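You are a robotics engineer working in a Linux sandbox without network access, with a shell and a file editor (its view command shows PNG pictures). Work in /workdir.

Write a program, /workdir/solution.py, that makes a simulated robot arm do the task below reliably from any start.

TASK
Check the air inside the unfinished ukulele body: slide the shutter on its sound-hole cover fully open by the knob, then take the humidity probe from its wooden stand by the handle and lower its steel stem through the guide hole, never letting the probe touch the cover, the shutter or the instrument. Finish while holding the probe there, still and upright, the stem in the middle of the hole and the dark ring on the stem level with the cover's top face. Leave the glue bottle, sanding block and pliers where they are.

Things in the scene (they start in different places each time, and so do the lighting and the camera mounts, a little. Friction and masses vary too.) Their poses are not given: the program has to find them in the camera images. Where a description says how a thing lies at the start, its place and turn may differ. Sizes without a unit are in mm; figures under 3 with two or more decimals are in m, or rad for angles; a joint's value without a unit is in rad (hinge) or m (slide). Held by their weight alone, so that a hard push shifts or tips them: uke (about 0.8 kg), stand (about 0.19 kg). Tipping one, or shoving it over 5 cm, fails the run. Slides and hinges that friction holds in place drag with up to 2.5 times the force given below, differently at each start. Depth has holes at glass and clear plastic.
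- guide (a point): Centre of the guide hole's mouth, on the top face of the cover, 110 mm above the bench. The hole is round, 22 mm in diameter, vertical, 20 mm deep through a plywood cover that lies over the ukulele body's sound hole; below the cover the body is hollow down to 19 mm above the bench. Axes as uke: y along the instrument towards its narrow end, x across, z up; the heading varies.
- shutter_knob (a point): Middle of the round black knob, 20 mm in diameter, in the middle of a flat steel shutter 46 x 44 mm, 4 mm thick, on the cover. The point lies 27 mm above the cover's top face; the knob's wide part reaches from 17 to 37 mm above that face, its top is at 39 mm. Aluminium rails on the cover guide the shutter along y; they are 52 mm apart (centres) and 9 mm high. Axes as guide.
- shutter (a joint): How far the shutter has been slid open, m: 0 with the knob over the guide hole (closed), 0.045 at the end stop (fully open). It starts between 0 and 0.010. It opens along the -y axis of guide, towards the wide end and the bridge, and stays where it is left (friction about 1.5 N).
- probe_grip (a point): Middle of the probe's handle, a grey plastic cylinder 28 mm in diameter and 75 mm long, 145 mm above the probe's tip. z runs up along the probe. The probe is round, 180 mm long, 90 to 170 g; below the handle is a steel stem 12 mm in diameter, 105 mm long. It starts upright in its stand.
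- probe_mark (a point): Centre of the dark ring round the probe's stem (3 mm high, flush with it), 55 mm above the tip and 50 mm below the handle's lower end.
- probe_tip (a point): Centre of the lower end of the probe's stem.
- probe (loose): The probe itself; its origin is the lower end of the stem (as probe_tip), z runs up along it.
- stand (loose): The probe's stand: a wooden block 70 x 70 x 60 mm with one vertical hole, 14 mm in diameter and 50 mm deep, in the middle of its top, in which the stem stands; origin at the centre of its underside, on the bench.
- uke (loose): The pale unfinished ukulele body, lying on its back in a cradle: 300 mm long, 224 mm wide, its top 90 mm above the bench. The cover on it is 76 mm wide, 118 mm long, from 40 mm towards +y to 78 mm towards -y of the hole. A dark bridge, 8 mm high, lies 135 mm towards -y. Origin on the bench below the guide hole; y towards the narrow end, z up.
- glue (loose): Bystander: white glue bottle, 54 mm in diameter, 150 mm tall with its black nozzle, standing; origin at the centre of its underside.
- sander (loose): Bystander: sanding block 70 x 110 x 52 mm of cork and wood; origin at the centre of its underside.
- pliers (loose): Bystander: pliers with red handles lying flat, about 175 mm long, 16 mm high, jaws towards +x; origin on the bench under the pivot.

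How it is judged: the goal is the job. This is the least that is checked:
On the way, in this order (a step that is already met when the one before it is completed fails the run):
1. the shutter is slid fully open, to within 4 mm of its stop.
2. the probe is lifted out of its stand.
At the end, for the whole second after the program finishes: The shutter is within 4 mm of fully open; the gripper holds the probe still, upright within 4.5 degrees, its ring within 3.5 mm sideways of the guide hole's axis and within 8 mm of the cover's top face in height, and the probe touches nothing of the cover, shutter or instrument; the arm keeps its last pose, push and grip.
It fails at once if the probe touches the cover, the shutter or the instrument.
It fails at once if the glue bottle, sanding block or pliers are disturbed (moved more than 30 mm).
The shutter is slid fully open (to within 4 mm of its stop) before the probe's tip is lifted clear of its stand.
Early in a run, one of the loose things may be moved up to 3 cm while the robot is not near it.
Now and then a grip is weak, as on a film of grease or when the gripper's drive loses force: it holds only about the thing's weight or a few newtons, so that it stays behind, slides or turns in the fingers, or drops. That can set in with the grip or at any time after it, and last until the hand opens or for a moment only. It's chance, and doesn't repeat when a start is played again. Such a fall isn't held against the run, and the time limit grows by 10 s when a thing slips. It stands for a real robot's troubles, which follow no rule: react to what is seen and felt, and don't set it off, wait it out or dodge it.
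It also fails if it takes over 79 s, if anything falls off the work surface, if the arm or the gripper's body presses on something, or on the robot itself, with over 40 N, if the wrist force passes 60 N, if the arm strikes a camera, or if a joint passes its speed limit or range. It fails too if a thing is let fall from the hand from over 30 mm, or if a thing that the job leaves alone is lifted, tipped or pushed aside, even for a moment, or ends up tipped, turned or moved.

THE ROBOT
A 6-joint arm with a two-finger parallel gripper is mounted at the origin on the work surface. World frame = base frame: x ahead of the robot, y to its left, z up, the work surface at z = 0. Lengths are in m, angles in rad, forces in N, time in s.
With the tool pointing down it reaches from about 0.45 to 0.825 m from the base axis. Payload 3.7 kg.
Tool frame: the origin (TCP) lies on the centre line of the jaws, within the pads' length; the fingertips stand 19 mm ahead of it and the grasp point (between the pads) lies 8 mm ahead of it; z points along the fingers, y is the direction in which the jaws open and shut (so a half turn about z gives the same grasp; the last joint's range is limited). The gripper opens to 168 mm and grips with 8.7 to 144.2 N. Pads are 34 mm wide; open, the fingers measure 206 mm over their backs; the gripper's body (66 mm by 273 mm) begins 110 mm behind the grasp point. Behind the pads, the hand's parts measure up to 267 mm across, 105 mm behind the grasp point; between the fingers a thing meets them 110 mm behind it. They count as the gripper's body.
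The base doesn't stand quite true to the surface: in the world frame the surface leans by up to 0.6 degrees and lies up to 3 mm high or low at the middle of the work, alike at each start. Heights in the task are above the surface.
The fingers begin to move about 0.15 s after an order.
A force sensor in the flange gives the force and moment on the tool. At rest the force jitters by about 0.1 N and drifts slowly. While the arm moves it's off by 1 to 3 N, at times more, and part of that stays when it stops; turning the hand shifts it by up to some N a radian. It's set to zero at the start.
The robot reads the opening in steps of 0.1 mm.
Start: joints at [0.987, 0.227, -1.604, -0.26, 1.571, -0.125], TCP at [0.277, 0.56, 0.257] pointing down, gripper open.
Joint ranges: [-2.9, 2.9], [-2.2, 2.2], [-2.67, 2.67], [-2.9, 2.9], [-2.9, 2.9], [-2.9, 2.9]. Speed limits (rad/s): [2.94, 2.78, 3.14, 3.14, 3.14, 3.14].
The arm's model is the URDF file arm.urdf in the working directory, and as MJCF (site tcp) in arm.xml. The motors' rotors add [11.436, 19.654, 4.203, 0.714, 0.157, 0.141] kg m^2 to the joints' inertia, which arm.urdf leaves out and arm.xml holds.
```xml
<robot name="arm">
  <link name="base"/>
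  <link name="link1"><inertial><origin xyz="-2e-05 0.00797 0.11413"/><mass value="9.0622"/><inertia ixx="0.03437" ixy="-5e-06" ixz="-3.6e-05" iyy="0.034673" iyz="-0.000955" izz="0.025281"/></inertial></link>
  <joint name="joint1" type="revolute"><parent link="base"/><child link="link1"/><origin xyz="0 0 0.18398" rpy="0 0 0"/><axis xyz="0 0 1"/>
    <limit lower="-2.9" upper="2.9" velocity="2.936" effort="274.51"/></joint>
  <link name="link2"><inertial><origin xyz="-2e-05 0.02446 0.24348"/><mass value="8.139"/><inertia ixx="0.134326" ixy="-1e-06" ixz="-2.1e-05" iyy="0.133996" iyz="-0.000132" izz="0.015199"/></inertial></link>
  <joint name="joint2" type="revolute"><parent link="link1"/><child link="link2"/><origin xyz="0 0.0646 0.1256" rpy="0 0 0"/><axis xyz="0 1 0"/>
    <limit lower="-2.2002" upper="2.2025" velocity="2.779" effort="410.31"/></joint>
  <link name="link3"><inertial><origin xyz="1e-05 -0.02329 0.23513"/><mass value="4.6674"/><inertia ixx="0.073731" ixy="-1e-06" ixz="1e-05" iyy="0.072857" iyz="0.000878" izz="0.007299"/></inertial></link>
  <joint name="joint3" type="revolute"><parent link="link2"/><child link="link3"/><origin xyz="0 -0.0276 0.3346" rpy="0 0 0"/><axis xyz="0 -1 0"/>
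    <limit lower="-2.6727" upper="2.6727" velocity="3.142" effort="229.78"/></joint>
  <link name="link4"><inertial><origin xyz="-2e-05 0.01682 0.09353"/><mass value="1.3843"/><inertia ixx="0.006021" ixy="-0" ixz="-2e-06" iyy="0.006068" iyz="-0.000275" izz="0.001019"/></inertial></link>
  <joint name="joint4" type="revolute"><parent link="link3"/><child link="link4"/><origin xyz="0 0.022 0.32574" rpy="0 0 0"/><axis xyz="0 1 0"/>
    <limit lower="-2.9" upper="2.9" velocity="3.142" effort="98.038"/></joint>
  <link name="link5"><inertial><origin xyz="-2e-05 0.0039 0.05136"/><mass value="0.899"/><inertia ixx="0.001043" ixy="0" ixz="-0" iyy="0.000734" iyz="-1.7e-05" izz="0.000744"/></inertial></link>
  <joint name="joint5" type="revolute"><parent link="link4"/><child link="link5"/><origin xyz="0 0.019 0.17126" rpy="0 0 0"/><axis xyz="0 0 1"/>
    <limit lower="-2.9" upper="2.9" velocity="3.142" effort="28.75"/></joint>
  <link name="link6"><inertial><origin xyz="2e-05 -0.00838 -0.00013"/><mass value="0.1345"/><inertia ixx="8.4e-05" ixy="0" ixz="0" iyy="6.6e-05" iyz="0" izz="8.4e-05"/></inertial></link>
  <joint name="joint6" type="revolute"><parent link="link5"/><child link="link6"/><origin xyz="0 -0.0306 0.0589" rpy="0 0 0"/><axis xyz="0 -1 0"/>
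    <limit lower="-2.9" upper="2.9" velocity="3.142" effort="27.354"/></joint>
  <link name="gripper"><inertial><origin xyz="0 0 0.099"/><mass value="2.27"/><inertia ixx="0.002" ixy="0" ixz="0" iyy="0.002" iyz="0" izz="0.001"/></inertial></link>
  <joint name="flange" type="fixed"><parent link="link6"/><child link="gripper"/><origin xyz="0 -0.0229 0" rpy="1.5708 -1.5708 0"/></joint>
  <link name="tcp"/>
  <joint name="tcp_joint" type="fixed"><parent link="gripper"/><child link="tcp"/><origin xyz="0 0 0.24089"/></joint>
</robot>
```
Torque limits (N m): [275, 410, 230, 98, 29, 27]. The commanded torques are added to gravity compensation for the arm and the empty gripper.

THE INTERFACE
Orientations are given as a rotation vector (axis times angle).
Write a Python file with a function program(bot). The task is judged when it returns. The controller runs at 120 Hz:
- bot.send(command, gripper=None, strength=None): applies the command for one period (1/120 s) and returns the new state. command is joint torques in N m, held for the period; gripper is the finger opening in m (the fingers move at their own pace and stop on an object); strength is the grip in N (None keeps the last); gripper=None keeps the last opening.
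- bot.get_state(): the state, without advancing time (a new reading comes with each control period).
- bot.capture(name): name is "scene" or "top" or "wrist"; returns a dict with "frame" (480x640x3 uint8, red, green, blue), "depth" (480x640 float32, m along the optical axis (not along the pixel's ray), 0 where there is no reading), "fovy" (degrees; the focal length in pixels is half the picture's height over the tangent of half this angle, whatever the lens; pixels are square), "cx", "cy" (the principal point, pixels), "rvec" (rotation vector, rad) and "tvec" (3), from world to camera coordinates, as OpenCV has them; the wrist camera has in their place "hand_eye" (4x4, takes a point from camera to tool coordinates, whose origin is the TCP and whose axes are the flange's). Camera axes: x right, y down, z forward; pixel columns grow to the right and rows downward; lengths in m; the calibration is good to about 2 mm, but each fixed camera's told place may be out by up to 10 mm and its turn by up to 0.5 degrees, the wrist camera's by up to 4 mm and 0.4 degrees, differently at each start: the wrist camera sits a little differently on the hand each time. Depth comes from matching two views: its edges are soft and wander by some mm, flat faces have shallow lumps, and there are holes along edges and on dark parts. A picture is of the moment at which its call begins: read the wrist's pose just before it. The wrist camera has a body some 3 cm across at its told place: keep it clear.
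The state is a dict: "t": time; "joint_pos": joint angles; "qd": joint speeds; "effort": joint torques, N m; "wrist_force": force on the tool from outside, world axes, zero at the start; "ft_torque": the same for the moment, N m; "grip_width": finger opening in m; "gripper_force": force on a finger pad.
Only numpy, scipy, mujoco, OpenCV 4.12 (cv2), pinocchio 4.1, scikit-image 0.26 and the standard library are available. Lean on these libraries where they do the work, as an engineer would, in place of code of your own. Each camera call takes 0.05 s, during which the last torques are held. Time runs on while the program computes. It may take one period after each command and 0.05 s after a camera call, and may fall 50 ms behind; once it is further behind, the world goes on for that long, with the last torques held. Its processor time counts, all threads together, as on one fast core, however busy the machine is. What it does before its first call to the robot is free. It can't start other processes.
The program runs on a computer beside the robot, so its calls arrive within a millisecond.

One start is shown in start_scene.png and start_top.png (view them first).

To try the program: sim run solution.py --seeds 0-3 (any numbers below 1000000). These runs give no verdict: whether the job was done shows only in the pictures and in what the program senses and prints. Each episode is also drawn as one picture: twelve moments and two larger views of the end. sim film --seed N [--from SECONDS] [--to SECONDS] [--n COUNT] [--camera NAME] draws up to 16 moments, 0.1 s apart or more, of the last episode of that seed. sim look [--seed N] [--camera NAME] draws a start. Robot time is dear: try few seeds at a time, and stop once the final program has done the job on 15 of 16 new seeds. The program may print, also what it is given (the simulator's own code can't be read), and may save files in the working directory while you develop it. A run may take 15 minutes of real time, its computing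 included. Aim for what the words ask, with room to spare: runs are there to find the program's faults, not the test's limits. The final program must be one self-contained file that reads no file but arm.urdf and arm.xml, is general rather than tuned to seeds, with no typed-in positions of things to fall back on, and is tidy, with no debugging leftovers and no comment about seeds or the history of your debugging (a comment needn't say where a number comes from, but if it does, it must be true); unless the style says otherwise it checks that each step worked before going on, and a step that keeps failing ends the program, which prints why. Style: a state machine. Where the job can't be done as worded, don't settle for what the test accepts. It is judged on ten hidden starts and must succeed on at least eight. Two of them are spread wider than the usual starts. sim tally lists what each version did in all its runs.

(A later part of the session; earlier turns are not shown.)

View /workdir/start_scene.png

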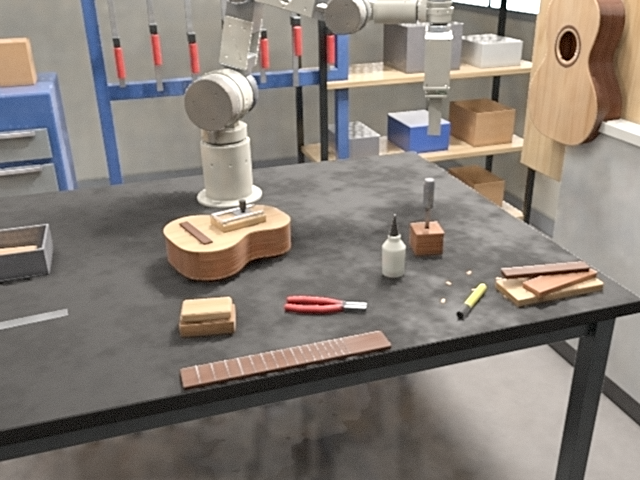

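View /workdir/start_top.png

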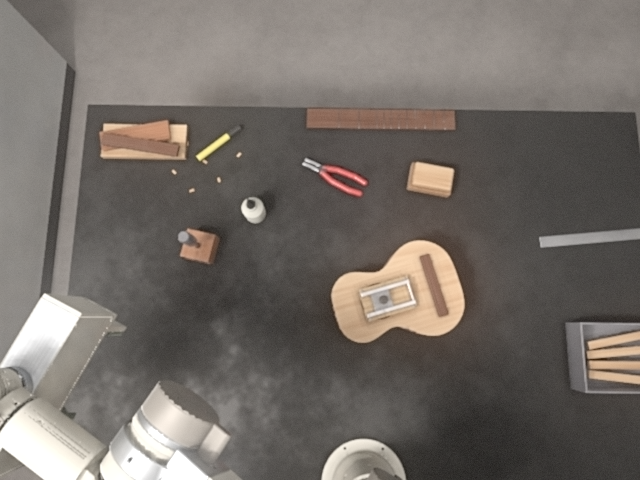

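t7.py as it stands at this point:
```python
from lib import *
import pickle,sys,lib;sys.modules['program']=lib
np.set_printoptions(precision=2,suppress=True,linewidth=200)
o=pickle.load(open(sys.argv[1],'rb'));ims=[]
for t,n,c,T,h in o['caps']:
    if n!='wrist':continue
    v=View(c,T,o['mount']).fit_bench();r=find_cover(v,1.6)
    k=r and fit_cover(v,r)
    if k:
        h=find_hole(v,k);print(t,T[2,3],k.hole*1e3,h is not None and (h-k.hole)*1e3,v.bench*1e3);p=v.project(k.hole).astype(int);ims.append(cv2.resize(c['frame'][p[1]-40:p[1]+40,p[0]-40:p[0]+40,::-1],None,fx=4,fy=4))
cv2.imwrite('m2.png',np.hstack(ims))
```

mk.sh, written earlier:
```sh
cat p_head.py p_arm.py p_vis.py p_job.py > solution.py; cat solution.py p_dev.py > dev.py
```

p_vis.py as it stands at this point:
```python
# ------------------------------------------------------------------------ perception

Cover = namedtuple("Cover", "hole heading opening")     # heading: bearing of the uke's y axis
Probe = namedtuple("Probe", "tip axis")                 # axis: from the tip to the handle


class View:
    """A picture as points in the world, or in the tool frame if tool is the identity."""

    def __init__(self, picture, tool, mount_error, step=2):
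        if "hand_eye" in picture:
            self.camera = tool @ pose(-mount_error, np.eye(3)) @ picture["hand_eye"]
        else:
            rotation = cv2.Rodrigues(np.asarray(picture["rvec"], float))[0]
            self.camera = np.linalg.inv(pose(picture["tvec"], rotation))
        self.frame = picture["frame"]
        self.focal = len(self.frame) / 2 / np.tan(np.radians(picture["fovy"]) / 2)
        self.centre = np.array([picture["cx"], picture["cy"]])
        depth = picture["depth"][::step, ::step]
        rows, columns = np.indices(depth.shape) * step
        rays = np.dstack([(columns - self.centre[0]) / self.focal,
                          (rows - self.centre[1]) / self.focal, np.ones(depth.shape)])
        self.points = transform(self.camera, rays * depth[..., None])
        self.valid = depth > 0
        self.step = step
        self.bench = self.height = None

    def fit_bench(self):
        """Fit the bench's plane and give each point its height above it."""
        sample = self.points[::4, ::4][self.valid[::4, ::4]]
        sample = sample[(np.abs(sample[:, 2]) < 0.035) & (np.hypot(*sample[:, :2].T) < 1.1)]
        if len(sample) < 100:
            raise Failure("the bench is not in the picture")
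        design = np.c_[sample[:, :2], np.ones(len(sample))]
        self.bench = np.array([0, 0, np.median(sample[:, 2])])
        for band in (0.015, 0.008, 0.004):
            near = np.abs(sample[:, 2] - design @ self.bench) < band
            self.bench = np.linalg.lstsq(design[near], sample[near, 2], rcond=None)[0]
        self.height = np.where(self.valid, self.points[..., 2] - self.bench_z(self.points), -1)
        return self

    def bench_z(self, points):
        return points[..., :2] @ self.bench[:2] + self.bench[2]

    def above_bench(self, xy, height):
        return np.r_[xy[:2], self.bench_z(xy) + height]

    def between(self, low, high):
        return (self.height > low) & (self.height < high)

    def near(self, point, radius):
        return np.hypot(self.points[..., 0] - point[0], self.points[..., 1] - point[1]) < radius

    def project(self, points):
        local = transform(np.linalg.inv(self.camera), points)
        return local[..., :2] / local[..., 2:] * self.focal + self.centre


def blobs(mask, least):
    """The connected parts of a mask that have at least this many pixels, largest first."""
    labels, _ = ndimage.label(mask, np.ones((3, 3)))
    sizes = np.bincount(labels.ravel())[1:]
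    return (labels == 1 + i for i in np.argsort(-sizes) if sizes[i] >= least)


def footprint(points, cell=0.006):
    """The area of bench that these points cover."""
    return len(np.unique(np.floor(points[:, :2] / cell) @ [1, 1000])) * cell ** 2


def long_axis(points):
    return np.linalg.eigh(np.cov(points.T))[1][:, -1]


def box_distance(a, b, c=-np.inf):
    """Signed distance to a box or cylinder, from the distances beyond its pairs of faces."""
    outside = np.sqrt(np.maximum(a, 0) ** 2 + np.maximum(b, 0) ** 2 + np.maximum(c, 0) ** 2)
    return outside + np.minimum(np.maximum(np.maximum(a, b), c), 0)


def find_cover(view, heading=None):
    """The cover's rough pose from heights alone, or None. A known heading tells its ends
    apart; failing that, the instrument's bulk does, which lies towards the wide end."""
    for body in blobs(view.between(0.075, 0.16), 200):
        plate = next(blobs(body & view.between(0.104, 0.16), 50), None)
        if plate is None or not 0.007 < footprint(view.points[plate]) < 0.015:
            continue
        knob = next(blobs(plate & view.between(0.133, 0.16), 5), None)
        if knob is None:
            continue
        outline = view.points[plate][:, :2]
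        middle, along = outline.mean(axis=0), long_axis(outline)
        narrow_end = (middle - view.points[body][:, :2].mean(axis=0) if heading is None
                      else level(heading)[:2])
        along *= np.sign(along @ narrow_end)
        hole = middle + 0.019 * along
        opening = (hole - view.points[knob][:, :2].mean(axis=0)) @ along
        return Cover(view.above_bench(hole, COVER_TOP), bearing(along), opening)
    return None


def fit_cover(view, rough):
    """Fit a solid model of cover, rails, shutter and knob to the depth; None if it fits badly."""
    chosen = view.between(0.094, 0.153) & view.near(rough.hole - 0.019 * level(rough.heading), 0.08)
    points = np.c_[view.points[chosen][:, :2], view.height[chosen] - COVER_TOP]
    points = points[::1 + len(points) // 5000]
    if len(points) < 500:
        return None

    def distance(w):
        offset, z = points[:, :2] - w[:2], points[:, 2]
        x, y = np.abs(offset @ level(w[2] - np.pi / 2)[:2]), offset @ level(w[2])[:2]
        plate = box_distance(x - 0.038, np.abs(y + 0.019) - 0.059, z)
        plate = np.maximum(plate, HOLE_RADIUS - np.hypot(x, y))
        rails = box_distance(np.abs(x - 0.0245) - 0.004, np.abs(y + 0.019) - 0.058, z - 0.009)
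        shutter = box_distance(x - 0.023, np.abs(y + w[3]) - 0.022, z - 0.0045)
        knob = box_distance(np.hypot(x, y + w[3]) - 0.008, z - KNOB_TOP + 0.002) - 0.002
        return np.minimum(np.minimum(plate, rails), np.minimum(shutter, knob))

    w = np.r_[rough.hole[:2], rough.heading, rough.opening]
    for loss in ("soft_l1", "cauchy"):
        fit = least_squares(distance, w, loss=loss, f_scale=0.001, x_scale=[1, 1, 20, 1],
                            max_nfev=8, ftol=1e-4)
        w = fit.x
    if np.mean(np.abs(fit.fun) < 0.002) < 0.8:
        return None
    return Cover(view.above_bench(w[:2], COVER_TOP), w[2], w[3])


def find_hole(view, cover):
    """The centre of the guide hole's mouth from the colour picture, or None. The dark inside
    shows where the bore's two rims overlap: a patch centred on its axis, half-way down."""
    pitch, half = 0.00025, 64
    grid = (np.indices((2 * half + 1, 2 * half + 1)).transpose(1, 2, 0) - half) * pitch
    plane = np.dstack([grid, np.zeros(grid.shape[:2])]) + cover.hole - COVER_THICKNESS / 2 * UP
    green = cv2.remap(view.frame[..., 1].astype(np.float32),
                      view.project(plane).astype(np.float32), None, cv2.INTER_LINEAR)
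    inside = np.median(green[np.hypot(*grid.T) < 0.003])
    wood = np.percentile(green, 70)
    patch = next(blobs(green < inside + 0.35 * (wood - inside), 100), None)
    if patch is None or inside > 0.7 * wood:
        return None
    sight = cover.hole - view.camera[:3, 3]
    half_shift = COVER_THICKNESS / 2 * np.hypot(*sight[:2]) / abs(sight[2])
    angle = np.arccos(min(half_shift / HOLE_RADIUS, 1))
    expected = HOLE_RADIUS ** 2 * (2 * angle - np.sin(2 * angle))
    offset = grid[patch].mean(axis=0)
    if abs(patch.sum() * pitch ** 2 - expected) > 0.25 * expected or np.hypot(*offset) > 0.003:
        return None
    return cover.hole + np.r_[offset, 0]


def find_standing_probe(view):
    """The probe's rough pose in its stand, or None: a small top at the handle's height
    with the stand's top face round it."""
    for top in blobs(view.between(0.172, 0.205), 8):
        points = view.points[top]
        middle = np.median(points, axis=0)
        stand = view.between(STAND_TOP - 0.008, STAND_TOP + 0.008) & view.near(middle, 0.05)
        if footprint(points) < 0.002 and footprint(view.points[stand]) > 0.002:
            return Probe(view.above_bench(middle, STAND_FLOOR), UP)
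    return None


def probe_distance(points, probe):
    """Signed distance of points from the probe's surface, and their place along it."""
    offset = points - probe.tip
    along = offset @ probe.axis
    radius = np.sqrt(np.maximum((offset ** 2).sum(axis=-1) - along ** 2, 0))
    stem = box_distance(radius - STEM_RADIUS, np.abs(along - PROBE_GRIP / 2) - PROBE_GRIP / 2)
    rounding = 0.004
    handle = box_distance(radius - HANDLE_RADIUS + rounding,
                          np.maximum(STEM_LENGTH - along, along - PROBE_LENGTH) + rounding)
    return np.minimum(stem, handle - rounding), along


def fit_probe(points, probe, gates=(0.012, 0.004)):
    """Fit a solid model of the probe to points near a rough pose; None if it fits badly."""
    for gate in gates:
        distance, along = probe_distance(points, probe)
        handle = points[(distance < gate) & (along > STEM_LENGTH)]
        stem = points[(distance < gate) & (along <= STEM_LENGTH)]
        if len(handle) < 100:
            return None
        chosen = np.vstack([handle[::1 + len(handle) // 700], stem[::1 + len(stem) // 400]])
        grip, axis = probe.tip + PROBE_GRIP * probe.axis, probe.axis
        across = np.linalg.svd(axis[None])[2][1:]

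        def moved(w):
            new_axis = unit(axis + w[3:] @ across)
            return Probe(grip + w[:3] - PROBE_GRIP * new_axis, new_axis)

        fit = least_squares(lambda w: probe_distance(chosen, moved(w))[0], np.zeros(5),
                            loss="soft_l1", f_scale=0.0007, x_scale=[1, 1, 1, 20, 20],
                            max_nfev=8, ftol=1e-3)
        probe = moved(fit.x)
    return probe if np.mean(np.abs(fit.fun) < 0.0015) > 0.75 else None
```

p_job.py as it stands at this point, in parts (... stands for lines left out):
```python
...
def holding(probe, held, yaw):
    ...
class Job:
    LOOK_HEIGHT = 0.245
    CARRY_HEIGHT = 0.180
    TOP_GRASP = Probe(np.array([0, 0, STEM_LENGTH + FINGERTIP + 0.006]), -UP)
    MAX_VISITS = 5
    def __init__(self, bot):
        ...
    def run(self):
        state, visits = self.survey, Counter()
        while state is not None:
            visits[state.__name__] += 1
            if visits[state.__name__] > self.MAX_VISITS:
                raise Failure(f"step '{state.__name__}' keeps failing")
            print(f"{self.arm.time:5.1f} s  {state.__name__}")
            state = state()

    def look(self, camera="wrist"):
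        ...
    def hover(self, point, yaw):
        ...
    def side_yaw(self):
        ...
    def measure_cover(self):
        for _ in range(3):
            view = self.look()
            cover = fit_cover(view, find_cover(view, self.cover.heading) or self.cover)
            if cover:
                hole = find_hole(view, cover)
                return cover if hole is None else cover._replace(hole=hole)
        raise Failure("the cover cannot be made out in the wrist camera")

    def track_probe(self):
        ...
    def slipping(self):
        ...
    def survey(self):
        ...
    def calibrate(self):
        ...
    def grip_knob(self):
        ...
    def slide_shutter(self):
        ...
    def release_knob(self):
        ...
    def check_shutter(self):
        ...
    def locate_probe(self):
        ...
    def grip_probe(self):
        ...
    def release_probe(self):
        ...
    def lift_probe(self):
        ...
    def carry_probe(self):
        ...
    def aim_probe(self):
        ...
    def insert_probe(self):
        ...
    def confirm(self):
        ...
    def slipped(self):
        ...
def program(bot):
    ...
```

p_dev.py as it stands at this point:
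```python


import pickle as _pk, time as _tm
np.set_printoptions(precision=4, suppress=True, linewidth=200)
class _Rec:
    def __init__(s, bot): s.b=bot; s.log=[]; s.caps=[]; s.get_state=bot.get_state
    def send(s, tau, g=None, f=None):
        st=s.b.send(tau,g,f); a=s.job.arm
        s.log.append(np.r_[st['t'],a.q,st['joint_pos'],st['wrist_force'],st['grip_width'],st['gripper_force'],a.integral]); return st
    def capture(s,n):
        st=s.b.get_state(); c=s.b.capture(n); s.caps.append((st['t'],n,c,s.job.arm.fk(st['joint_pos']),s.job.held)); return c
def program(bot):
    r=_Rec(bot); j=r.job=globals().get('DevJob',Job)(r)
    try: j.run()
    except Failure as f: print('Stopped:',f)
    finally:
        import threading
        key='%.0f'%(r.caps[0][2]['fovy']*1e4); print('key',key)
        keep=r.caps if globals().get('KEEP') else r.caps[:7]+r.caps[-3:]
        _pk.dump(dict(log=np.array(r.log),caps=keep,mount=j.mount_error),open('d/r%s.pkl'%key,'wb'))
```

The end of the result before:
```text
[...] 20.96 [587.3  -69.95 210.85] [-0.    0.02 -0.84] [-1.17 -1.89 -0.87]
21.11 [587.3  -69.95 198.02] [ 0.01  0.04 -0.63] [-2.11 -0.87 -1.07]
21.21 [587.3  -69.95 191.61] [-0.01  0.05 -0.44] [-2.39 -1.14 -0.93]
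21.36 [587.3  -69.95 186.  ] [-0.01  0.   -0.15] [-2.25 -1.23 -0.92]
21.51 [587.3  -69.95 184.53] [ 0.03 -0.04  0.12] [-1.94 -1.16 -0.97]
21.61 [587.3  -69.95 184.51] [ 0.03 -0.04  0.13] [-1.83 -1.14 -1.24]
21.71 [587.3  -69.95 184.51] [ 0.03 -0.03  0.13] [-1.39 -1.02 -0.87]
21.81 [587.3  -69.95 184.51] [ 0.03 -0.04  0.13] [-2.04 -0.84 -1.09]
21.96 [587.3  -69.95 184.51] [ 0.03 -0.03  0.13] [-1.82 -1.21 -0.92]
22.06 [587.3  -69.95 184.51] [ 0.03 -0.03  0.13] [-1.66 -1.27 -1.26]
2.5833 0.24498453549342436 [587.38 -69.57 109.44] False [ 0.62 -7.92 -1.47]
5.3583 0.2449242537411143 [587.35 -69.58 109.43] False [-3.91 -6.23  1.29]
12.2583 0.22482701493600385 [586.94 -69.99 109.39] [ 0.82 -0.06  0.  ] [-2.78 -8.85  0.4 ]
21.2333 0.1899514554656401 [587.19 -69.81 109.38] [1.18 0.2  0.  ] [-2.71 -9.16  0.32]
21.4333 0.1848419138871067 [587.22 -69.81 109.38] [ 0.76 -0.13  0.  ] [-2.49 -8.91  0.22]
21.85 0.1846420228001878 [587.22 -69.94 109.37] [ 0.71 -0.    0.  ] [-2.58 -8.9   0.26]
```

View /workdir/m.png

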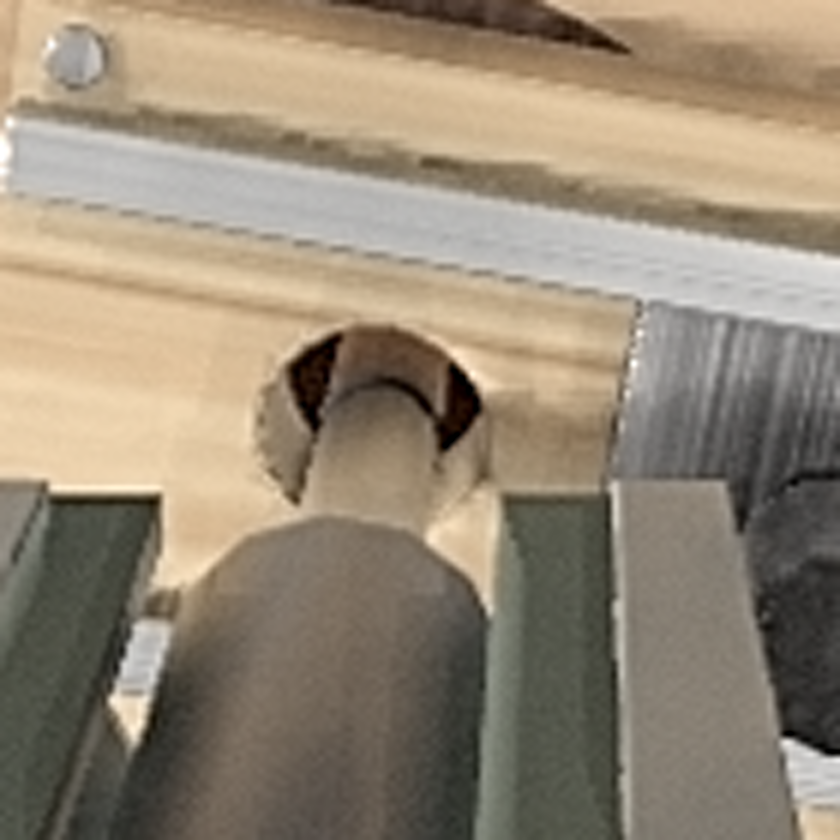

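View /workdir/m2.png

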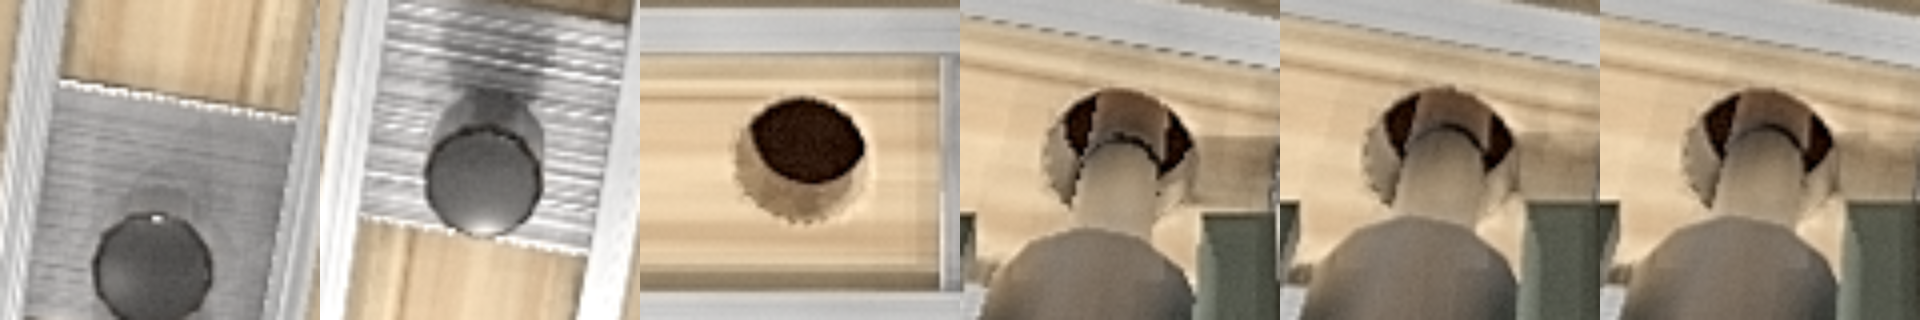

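```bash
cd /workdir; python - <<'E'
import re
s=open('p_vis.py').read()
a=s.index('def find_hole');b=s.index('def find_standing_probe')
s=s[:a]+s[b:]
open('p_vis.py','w').write(s)
s=open('p_job.py').read()
s=s.replace("""                hole = find_hole(view, cover)
                return cover if hole is None else cover._replace(hole=hole)
""","                return cover\n")
s=s.replace('''            print(f"{self.arm.time:5.1f} s  {state.__name__}")\n''','''            print(f"[{self.arm.time:.1f} {state.__name__}]", end=" ")\n''')
open('p_job.py','w').write(s)
s=open('p_dev.py').read()
s=s.replace("key='%.0f'%(r.caps[0][2]['fovy']*1e4)","key='%.0f'%(r.caps[0][2]['tvec'][0]*1e6)")
open('p_dev.py','w').write(s)
E
sh mk.sh; sim run dev.py --seeds 4-11 | grep -v "^    probe\|drawn" | cut -c1-260
```

```text
seed 4: ran (23.88 s, 0.23 s of it while the program computed)
  peaks (forces smoothed over 0.04 s; joint_speed as a share of its limit): {'wrist_N': 7.12, 'joint_speed': 0.73}
  printed:
    [0.0 survey] [0.2 calibrate] mount [ 0.7776  0.3071 -0.    ] Cover(hole=array([ 0.6103, -0.097 ,  0.1079]), heading=np.float64(1.2791862152800095), opening=np.float64(0.004508658877744004))
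    [5.5 grip_knob] [8.3 slide_shutter] slide -0.0006981378980039782 6.699593336396013 6.761644284419059 [1.0336 6.7495 1.8744]
    [10.9 release_knob] [11.4 check_shutter] shutter 0.045412691974489626 [-0.1794 -0.3479 -0.0985]
    [12.5 locate_probe] probe Probe(tip=array([0.5785, 0.3812, 0.004 ]), axis=array([-0.0003, -0.0037,  1.    ]))
    [14.2 grip_probe] grip 0.027120000000000002 Probe(tip=array([-0.0002,  0.0004,  0.1302]), axis=array([ 0.0023,  0.0001, -1.    ]))
    [16.0 lift_probe] [17.8 carry_probe] [19.6 aim_probe] cover 0.044851557181551746 [-0.1231  0.317   0.1571]
    held Probe(tip=array([-0.0007,  0.    ,  0.1301]), axis=array([ 0.006 ,  0.0033, -1.    ]))
    [20.6 insert_probe] [22.0 confirm] final [ 0.4264 -0.0248  0.0789]
    key 75647
seed 5: ran (26.65 s, 0.23 s of it while the program computed)
  peaks (forces smoothed over 0.04 s; joint_speed as a share of its limit): {'wrist_N': 6.41, 'joint_speed': 0.73}
  printed:
    [0.0 survey] [0.2 calibrate] [5.4 calibrate] mount [3.1931 1.2616 0.    ] Cover(hole=array([ 0.4966, -0.0977,  0.1085]), heading=np.float64(1.4028285750132157), opening=np.float64(0.008469504559593798))
    [11.0 grip_knob] [13.9 slide_shutter] slide -0.0005598569842151999 5.825511263431796 5.851033913478117 [0.0315 5.9292 2.0074]
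    [16.3 release_knob] [16.9 check_shutter] shutter 0.04502794900063804 [-0.1648 -0.2212 -0.0592]
    [18.0 locate_probe] probe Probe(tip=array([0.4836, 0.1434, 0.0067]), axis=array([-0.0038, -0.0054,  1.    ]))
    [19.2 grip_probe] grip 0.027120000000000002 Probe(tip=array([-0.0007,  0.0014,  0.1301]), axis=array([ 0.0047, -0.0077, -1.    ]))
    [20.9 lift_probe] [22.7 slipped] 22.7917 Probe(tip=array([-0.0009,  0.0001,  0.1348]), axis=array([ 0.0062,  0.0026, -1.    ])) 0.027120000000000002 49.99963045120239
    22.8917 Probe(tip=array([-0.0012,  0.0001,  0.1349]), axis=array([ 0.0074,  0.0034, -1.    ])) 0.027120000000000002 49.999521374702454
    22.9917 Probe(tip=array([-0.001 , -0.0001,  0.1349]), axis=array([ 0.0064,  0.0064, -1.    ])) 0.027120000000000002 49.999555349349976
    23.0917 Probe(tip=array([-0.0011,  0.0001,  0.1349]), axis=array([ 0.0067,  0.0033, -1.    ])) 0.027120000000000002 49.999735951423645
    23.1917 Probe(tip=array([-0.0011, -0.0003,  0.1349]), axis=array([ 0.0077,  0.0057, -1.    ])) 0.027120000000000002 49.999592900276184
    23.2917 Probe(tip=array([-0.0006,  0.0001,  0.1349]), axis=array([ 0.0041,  0.0026, -1.    ])) 0.027120000000000002 49.99967157840729
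    23.3917 Probe(tip=array([-0.0009, -0.0003,  0.1348]), axis=array([ 0.0063,  0.0058, -1.    ])) 0.027120000000000002 49.99919235706329
    23.4917 Probe(tip=array([-0.0012,  0.0003,  0.1348]), axis=array([ 0.008 ,  0.0017, -1.    ])) 0.027120000000000002 49.99930500984192
    23.5917 Probe(tip=array([-0.001 ,  0.0001,  0.1349]), axis=array([ 0.0069,  0.0019, -1.    ])) 0.027120000000000002 50.0001186132431
    23.6917 Probe(tip=array([-0.0006, -0.    ,  0.1348]), axis=array([ 0.0042,  0.0034, -1.    ])) 0.027120000000000002 49.999735951423645
    23.7917 Probe(tip=array([-0.0009, -0.0002,  0.1349]), axis=array([ 0.0061,  0.0043, -1.    ])) 0.027120000000000002 49.999253153800964
    23.8917 Probe(tip=array([-0.0013, -0.0001,  0.1349]), axis=array([ 0.0089,  0.0035, -1.    ])) 0.027120000000000002 49.999204874038696
    23.9917 Probe(tip=array([-0.0009, -0.0001,  0.1349]), axis=array([ 0.006 ,  0.0034, -1.    ])) 0.027120000000000002 49.99948561191559
    24.2 Probe(tip=array([-0.001 , -0.0001,  0.1348]), axis=array([ 0.006 ,  0.0044, -1.    ])) 0.027120000000000002 49.999292492866516
    24.3 Probe(tip=array([-0.001 , -0.0004,  0.1349]), axis=array([ 0.0067,  0.0056, -1.    ])) 0.027120000000000002 49.99966263771057
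    24.4 Probe(tip=array([-0.0007, -0.0001,  0.1348]), axis=array([ 0.0045,  0.0045, -1.    ])) 0.027120000000000002 49.99920845031738
    24.5 Probe(tip=array([-0.0008,  0.0001,  0.1349]), axis=array([ 0.0056,  0.0032, -1.    ])) 0.027120000000000002 49.99923348426819
    24.6 Probe(tip=array([-0.0009, -0.    ,  0.1348]), axis=array([ 0.0054,  0.0045, -1.    ])) 0.027120000000000002 49.99988257884979
    24.7 Probe(tip=array([-0.0009,  0.    ,  0.1348]), axis=array([ 0.0056,  0.0034, -1.    ])) 0.027120000000000002 49.99976456165314
    24.8 Probe(tip=array([-0.0008, -0.    ,  0.1348]), axis=array([ 0.0044,  0.0036, -1.    ])) 0.027120000000000002 49.99923884868622
    24.9 Probe(tip=array([-0.0012, -0.0004,  0.1348]), axis=array([ 0.0074,  0.0062, -1.    ])) 0.027120000000000002 49.999659061431885
    25.0 Probe(tip=array([-0.0009, -0.    ,  0.1348]), axis=array([ 0.0058,  0.0038, -1.    ])) 0.027120000000000002 49.99938189983368
    25.1 Probe(tip=array([-0.001 , -0.0002,  0.1349]), axis=array([ 0.0069,  0.005 , -1.    ])) 0.027120000000000002 49.99943733215332
    25.2 Probe(tip=array([-0.0011, -0.0003,  0.1349]), axis=array([ 0.0069,  0.0066, -1.    ])) 0.027120000000000002 49.999473094940186
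    25.3 Probe(tip=array([-0.0005,  0.0003,  0.1348]), axis=array([ 0.0028,  0.0013, -1.    ])) 0.027120000000000002 49.99896705150604
    key 122970
seed 6: ran (28.86 s, 0.16 s of it while the program computed)
  peaks (forces smoothed over 0.04 s; joint_speed as a share of its limit): {'wrist_N': 7.24, 'joint_speed': 0.73}
  printed:
    [0.0 survey] [0.2 calibrate] [5.6 calibrate] mount [-0.083   0.9954  0.    ] Cover(hole=array([ 0.63  , -0.1214,  0.1134]), heading=np.float64(1.4645566976423046), opening=np.float64(0.005242097729959327))
    [11.1 grip_knob] [14.1 slide_shutter] slide -0.000562856293078437 6.874094216194352 6.971476321777187 [0.0326 7.0075 2.3641]
    [16.6 release_knob] [17.1 check_shutter] shutter 0.04548548432354022 [-0.115  -0.0796 -0.0413]
    [18.2 locate_probe] probe Probe(tip=array([0.5013, 0.2431, 0.0109]), axis=array([-0.0048, -0.0023,  1.    ]))
    [19.6 grip_probe] grip 0.027120000000000002 Probe(tip=array([-0.0013,  0.0013,  0.1302]), axis=array([ 0.0122, -0.0034, -0.9999]))
    [21.4 lift_probe] [23.2 carry_probe] [24.7 aim_probe] cover 0.04570628164294623 [ 0.0003 -0.2591  0.0402]
    held Probe(tip=array([-0.0012,  0.0009,  0.1302]), axis=array([ 0.0113,  0.    , -0.9999]))
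    [25.6 insert_probe] [27.0 confirm] final [-0.156  -0.1739  0.1816]
    key 98533
seed 7: ran (34.06 s, 0.24 s of it while the program computed)
  peaks (forces smoothed over 0.04 s; joint_speed as a share of its limit): {'wrist_N': 3.99, 'joint_speed': 0.73}
  printed:
    [0.0 survey] [0.2 calibrate] mount [2.7628 6.7828 0.    ] Cover(hole=array([0.4406, 0.0177, 0.1104]), heading=np.float64(1.372961326193468), opening=np.float64(0.005058481974595099))
    [5.0 grip_knob] [7.8 slide_shutter] slide -0.0015046481629940739 5.825233969070438 2.3963014251622248 [0.8108 2.2814 0.54  ]
    [10.5 release_knob] [11.1 check_shutter] shutter 0.04181272471311693 [-8.8117  3.5883  0.001 ]
    [12.2 grip_knob] [14.3 slide_shutter] slide -0.0015042395789179952 8.0 2.067400734748137 [ 0.0192  2.1042 -0.0757]
    [15.4 release_knob] [16.0 check_shutter] shutter 0.040026718656317684 [ 0.0993  0.5016 -0.0417]
    [17.1 grip_knob] [19.2 slide_shutter] slide -0.0015220717061647888 4.323307453092442 2.484166168698352 [0.8169 2.3701 0.6327]
    [20.6 release_knob] [21.1 check_shutter] shutter 0.03970219754927149 [-0.0405  0.0983 -0.0198]
    [22.3 grip_knob] [24.3 slide_shutter] slide -0.0015017272579937726 4.480332136069402 1.8787806690558866 [0.8278 1.7501 0.6328]
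    [25.7 release_knob] [26.3 check_shutter] shutter 0.039454366573788056 [ 0.1131 -0.1948 -0.0201]
    [27.4 grip_knob] [29.5 slide_shutter] slide -0.0015154626010770878 4.984368056099115 2.081697658532254 [0.7848 1.9657 0.5081]
    [30.9 release_knob] [31.5 check_shutter] shutter 0.03946459321305161 [-0.1715 -0.0617  0.0182]
    Stopped: step 'grip_knob' keeps failing
    key 63511
seed 8: ran (20.17 s, 0.21 s of it while the program computed)
  peaks (forces smoothed over 0.04 s; joint_speed as a share of its limit): {'wrist_N': 9.52, 'joint_speed': 0.73}
  printed:
    [0.0 survey] [0.2 calibrate] mount [-0.5962 -0.3243 -0.    ] Cover(hole=array([0.5627, 0.0799, 0.111 ]), heading=np.float64(1.730440371301238), opening=np.float64(0.0018491941378959067))
    [5.0 grip_knob] [7.9 slide_shutter] slide -0.000477216395081366 6.977715828866193 7.021969231955185 [-2.0011  6.7902  2.3055]
    [10.5 release_knob] [11.1 check_shutter] shutter 0.04503391337425073 [-0.0259 -0.3787 -0.0856]
    [12.1 locate_probe] probe Probe(tip=array([0.4073, 0.1733, 0.01  ]), axis=array([0.0007, 0.0157, 0.9999]))
    [13.2 grip_probe] grip 0.027120000000000002 Probe(tip=array([ 0.0008, -0.0014,  0.1304]), axis=array([-0.004,  0.009, -1.   ]))
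    [14.9 lift_probe] [16.4 slipped] 16.425 Probe(tip=array([ 0.0009, -0.0004,  0.1347]), axis=array([-0.0042,  0.0028, -1.    ])) 0.027120000000000002 50.000054240226746
    16.525 Probe(tip=array([ 0.0009, -0.0006,  0.1346]), axis=array([-0.0044,  0.0039, -1.    ])) 0.027120000000000002 49.998897314071655
    16.625 Probe(tip=array([0.0009, 0.    , 0.1347]), axis=array([-0.004 , -0.0013, -1.    ])) 0.027120000000000002 49.99944269657135
    16.725 Probe(tip=array([ 0.001 , -0.0004,  0.1347]), axis=array([-0.0043,  0.0014, -1.    ])) 0.027120000000000002 49.99957501888275
    16.825 Probe(tip=array([ 0.0011, -0.0003,  0.1347]), axis=array([-0.0057, -0.0004, -1.    ])) 0.027120000000000002 49.99966621398926
    16.925 Probe(tip=array([ 0.0008, -0.0003,  0.1347]), axis=array([-0.0038,  0.0018, -1.    ])) 0.027120000000000002 49.999762773513794
    17.025 Probe(tip=array([ 0.0009, -0.0003,  0.1347]), axis=array([-0.0041,  0.0011, -1.    ])) 0.027120000000000002 49.99917805194855
    17.125 Probe(tip=array([ 0.0012, -0.0005,  0.1348]), axis=array([-0.0064,  0.0017, -1.    ])) 0.027120000000000002 49.99925673007965
    17.225 Probe(tip=array([ 0.001 , -0.0003,  0.1347]), axis=array([-0.0047,  0.0016, -1.    ])) 0.027120000000000002 49.999626874923706
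    17.325 Probe(tip=array([ 0.0008, -0.0001,  0.1347]), axis=array([-0.0033, -0.0001, -1.    ])) 0.027120000000000002 49.998764991760254
    17.425 Probe(tip=array([0.0009, 0.    , 0.1347]), axis=array([-0.0048, -0.0004, -1.    ])) 0.027120000000000002 49.99929428100586
    17.525 Probe(tip=array([ 0.0011, -0.0003,  0.1346]), axis=array([-0.0057,  0.0017, -1.    ])) 0.027120000000000002 49.999473094940186
    17.625 Probe(tip=array([ 0.0007, -0.0005,  0.1346]), axis=array([-0.0028,  0.0022, -1.    ])) 0.027120000000000002 49.99920845031738
    17.725 Probe(tip=array([ 0.0012, -0.0007,  0.1346]), axis=array([-0.0056,  0.004 , -1.    ])) 0.027120000000000002 49.99955713748932
    17.825 Probe(tip=array([ 0.001 , -0.0002,  0.1347]), axis=array([-0.0043, -0.0004, -1.    ])) 0.027120000000000002 49.999351501464844
    17.925 Probe(tip=array([ 0.0007, -0.0005,  0.1347]), axis=array([-0.0025,  0.0036, -1.    ])) 0.027120000000000002 49.999900460243225
    18.025 Probe(tip=array([ 0.0009, -0.0002,  0.1347]), axis=array([-0.0039, -0.    , -1.    ])) 0.027120000000000002 49.9994695186615
    18.125 Probe(tip=array([ 0.0009, -0.0004,  0.1347]), axis=array([-0.0046,  0.0025, -1.    ])) 0.027120000000000002 49.999560713768005
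    18.225 Probe(tip=array([ 0.0008, -0.0003,  0.1346]), axis=array([-0.0032,  0.0004, -1.    ])) 0.027120000000000002 49.99970018863678
    18.325 Probe(tip=array([ 0.0009, -0.0003,  0.1347]), axis=array([-0.0046,  0.0003, -1.    ])) 0.027120000000000002 49.9993497133255
    18.425 Probe(tip=array([ 0.0008, -0.0003,  0.1347]), axis=array([-0.0032, -0.0003, -1.    ])) 0.027120000000000002 49.99946594238281
    18.525 Probe(tip=array([ 0.0009, -0.0006,  0.1346]), axis=array([-0.0036,  0.0021, -1.    ])) 0.027120000000000002 49.99974846839905
    18.625 Probe(tip=array([ 0.001 , -0.0005,  0.1346]), axis=array([-0.0044,  0.0021, -1.    ])) 0.027120000000000002 49.999330043792725
    18.725 Probe(tip=array([ 0.001 , -0.0005,  0.1347]), axis=array([-0.0042,  0.0004, -1.    ])) 0.027120000000000002 49.99970555305481
    18.825 Probe(tip=array([ 0.0011, -0.0006,  0.1346]), axis=array([-0.0055,  0.0037, -1.    ])) 0.027120000000000002 49.99966263771057
    key 84808
seed 9: ran (24.77 s, 0.23 s of it while the program computed)
  peaks (forces smoothed over 0.04 s; joint_speed as a share of its limit): {'wrist_N': 7.61, 'joint_speed': 0.73}
  printed:
    [0.0 survey] [0.2 calibrate] mount [1.2677 2.0073 0.    ] Cover(hole=array([ 0.6325, -0.1817,  0.1121]), heading=np.float64(1.725535589385874), opening=np.float64(0.008980190336123187))
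    [5.8 grip_knob] [9.0 slide_shutter] slide -0.00029466691184207305 6.965482916365225 7.02559280937509 [-1.7311  6.8405  2.9571]
    [11.3 release_knob] [11.9 check_shutter] shutter 0.045397198329022836 [ 0.0644 -0.4563 -0.065 ]
    [13.0 locate_probe] probe Probe(tip=array([0.4363, 0.3391, 0.0086]), axis=array([-0.009 , -0.0062,  0.9999]))
    [14.9 grip_probe] grip 0.027120000000000002 Probe(tip=array([-0.0014,  0.0007,  0.1303]), axis=array([ 0.0072, -0.0026, -1.    ]))
    [16.7 lift_probe] [18.6 carry_probe] [20.6 aim_probe] cover 0.04560500885029519 [0.0022 0.1813 0.1423]
    held Probe(tip=array([-0.0017,  0.0005,  0.1303]), axis=array([ 0.0098, -0.0019, -0.9999]))
    [21.5 insert_probe] [22.9 confirm] final [ 0.1641 -0.2164  0.153 ]
    key 149648
seed 10: ran (29.81 s, 0.52 s of it while the program computed)
  peaks (forces smoothed over 0.04 s; joint_speed as a share of its limit): {'wrist_N': 7.79, 'joint_speed': 0.73}
  printed:
    [0.0 survey] [0.4 calibrate] [5.9 calibrate] mount [-1.9006 -3.1074 -0.    ] Cover(hole=array([ 0.582 , -0.2053,  0.1091]), heading=np.float64(1.3196382872302521), opening=np.float64(0.003065040601319291))
    [11.4 grip_knob] [14.4 slide_shutter] slide -0.00037264185659149907 7.130230841264066 7.147378138301109 [0.8208 7.1683 2.4591]
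    [16.9 release_knob] [17.5 check_shutter] shutter 0.045102661560779085 [-0.1966 -0.2423  0.003 ]
    [18.6 locate_probe] probe Probe(tip=array([0.5295, 0.2553, 0.0059]), axis=array([-0.0042,  0.008 ,  1.    ]))
    [20.3 grip_probe] grip 0.027120000000000002 Probe(tip=array([-0.0005, -0.0006,  0.1302]), axis=array([ 0.0025,  0.0127, -0.9999]))
    [22.0 lift_probe] [23.9 carry_probe] [25.6 aim_probe] cover 0.0450489165671779 [-0.1644  0.1042  0.0078]
    held Probe(tip=array([-0.0004, -0.0008,  0.1302]), axis=array([ 0.0025,  0.0159, -0.9999]))
    [26.5 insert_probe] [28.0 confirm] final [-0.0806 -0.5913  0.2257]
    key 93260
seed 11: ran (28.62 s, 0.17 s of it while the program computed)
  peaks (forces smoothed over 0.04 s; joint_speed as a share of its limit): {'wrist_N': 6.51, 'joint_speed': 0.73}
  printed:
    [0.0 survey] [0.2 calibrate] [5.5 calibrate] mount [-2.7608  2.8246  0.    ] Cover(hole=array([ 0.5634, -0.0756,  0.1091]), heading=np.float64(1.2379315939533855), opening=np.float64(0.005681629323065108))
    [11.0 grip_knob] [13.8 slide_shutter] slide -0.0006212528979669812 6.1956761089378425 6.235477852263257 [1.4505 6.0962 1.2634]
    [16.3 release_knob] [16.9 check_shutter] shutter 0.044955709954040135 [-0.3366 -0.2572 -0.078 ]
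    [18.0 locate_probe] probe Probe(tip=array([0.4297, 0.2598, 0.0067]), axis=array([-0.0008,  0.0103,  0.9999]))
    [19.4 grip_probe] grip 0.027120000000000002 Probe(tip=array([0.0007, 0.0003, 0.1302]), axis=array([-0.0054, -0.0072, -1.    ]))
    [21.1 lift_probe] [23.0 carry_probe] [24.5 aim_probe] cover 0.04497957145888602 [-0.122  -0.2874  0.0309]
    held Probe(tip=array([0.0001, 0.0001, 0.1303]), axis=array([-0.0007, -0.0067, -1.    ]))
    [25.4 insert_probe] [26.8 confirm] final [ 0.4651 -0.1122  0.1535]
    key 93032
8 run
```

```bash
cd /workdir; cat > t7.py <<'E'
from lib import *
import pickle,sys,lib;sys.modules['program']=lib
np.set_printoptions(precision=2,suppress=True,linewidth=200)
rows=[]
for key in sys.argv[1:]:
  o=pickle.load(open(f'd/r{key}.pkl','rb'));ims=[];print(key)
  for t,n,c,T,h in o['caps'][:5]:
    v=View(c,T,np.zeros(3),2 if n=='wrist' else 1).fit_bench();r=find_cover(v,1.5)
    k=r and n=='wrist' and fit_cover(v,r)
    print(t,n,T[:3,3],r and (r.hole*1e3,round(r.heading,3)),k and (k.hole*1e3,round(k.heading,3),round(k.opening,4)))
    ims.append(cv2.resize(c['frame'][...,::-1],None,fx=.6,fy=.6))
  rows.append(np.hstack(ims))
cv2.imwrite('m2.png',np.vstack(rows))
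E
cat p_head.py p_arm.py p_vis.py > lib.py; python t7.py 122970 98533 63511 93260 93032
```

View /workdir/m2.png

```text
122970
0.15 top [0.28 0.56 0.26] (array([ 516.21, -107.68,  104.25]), np.float64(1.457)) False
2.6083 wrist [ 0.52 -0.12  0.25] (array([ 525.66, -102.45,  108.45]), np.float64(1.405)) (array([ 524.44, -106.38,  108.48]), np.float64(1.403), np.float64(0.0088))
5.3833 wrist [ 0.52 -0.12  0.24] (array([ 493.56, -105.23,  108.46]), np.float64(1.401)) (array([ 494.22, -100.31,  108.43]), np.float64(1.407), np.float64(0.0082))
8.1667 wrist [ 0.49 -0.11  0.25] (array([499.95, -90.44, 108.41]), np.float64(1.404)) (array([498.42, -94.84, 108.44]), np.float64(1.403), np.float64(0.0087))
10.9417 wrist [ 0.5  -0.1   0.24] (array([ 492.98, -104.94,  108.52]), np.float64(1.413)) (array([ 494.75, -100.64,  108.49]), np.float64(1.402), np.float64(0.0082))
98533
0.15 top [0.28 0.56 0.26] (array([ 602.45, -118.38,  113.53]), np.float64(1.462)) False
2.7417 wrist [ 0.6  -0.13  0.25] (array([ 608.62, -114.56,  113.37]), np.float64(1.461)) (array([ 607.59, -118.99,  113.41]), np.float64(1.465), np.float64(0.0056))
5.5167 wrist [ 0.61 -0.13  0.24] (array([ 627.04, -125.71,  113.53]), np.float64(1.482)) (array([ 629.18, -121.09,  113.52]), np.float64(1.468), np.float64(0.0052))
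8.2833 wrist [ 0.63 -0.13  0.24] (array([ 632.16, -117.29,  113.34]), np.float64(1.474)) (array([ 630.92, -121.65,  113.39]), np.float64(1.463), np.float64(0.0053))
11.0583 wrist [ 0.63 -0.13  0.24] (array([ 627.38, -126.06,  113.46]), np.float64(1.482)) (array([ 628.99, -121.11,  113.45]), np.float64(1.466), np.float64(0.0052))
63511
0.15 top [0.28 0.56 0.26] (array([444.48,  20.2 , 105.62]), np.float64(1.415)) False
2.1583 wrist [0.44 0.01 0.25] (array([447.74,  25.37, 110.18]), np.float64(1.374)) (array([447.23,  20.74, 110.24]), np.float64(1.375), np.float64(0.0052))
4.9333 wrist [0.45 0.01 0.24] (array([433.68,  10.02, 110.44]), np.float64(1.37)) (array([433.94,  14.6 , 110.43]), np.float64(1.371), np.float64(0.0049))
12.1583 wrist [0.44 0.02 0.22] (array([436.29,  14.59, 110.41]), np.float64(1.489)) (array([433.15,  14.06, 110.43]), np.float64(1.374), np.float64(0.0418))
17.075 wrist [0.43 0.02 0.22] (array([436.21,  14.25, 110.37]), np.float64(1.461)) (array([433.25,  14.57, 110.39]), np.float64(1.374), np.float64(0.04))
93260
0.15 top [0.28 0.56 0.26] (array([ 571.55, -181.67,  104.37]), np.float64(1.326)) False
3.0417 wrist [ 0.57 -0.19  0.25] (array([ 573.6 , -182.17,  108.88]), np.float64(1.321)) (array([ 571.81, -186.15,  108.91]), np.float64(1.321), np.float64(0.0032))
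5.8167 wrist [ 0.57 -0.2   0.24] (array([ 583.17, -208.34,  109.14]), np.float64(1.328)) (array([ 585.62, -204.25,  109.12]), np.float64(1.319), np.float64(0.0032))
8.5833 wrist [ 0.58 -0.21  0.24] (array([ 580.53, -201.91,  109.04]), np.float64(1.319)) (array([ 578.41, -206.02,  109.08]), np.float64(1.319), np.float64(0.0034))
11.3583 wrist [ 0.58 -0.22  0.25] (array([ 582.89, -208.84,  109.11]), np.float64(1.342)) (array([ 585.54, -204.53,  109.08]), np.float64(1.32), np.float64(0.0028))
93032
0.15 top [0.28 0.56 0.26] (array([ 558.78, -100.23,  109.05]), np.float64(1.251)) False
2.6333 wrist [ 0.56 -0.11  0.24] (array([ 575.16, -100.15,  109.17]), np.float64(1.243)) (array([ 574.11, -104.64,  109.21]), np.float64(1.24), np.float64(0.0057))
5.4083 wrist [ 0.57 -0.11  0.24] (array([559.58, -77.73, 109.21]), np.float64(1.244)) (array([560.91, -72.46, 109.18]), np.float64(1.239), np.float64(0.0054))
8.1833 wrist [ 0.56 -0.08  0.25] (array([566.69, -74.33, 109.03]), np.float64(1.249)) (array([565.83, -78.71, 109.07]), np.float64(1.238), np.float64(0.006))
10.9583 wrist [ 0.56 -0.09  0.24] (array([559.68, -77.22, 109.14]), np.float64(1.238)) (array([561.  , -72.47, 109.11]), np.float64(1.238), np.float64(0.0054))
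```

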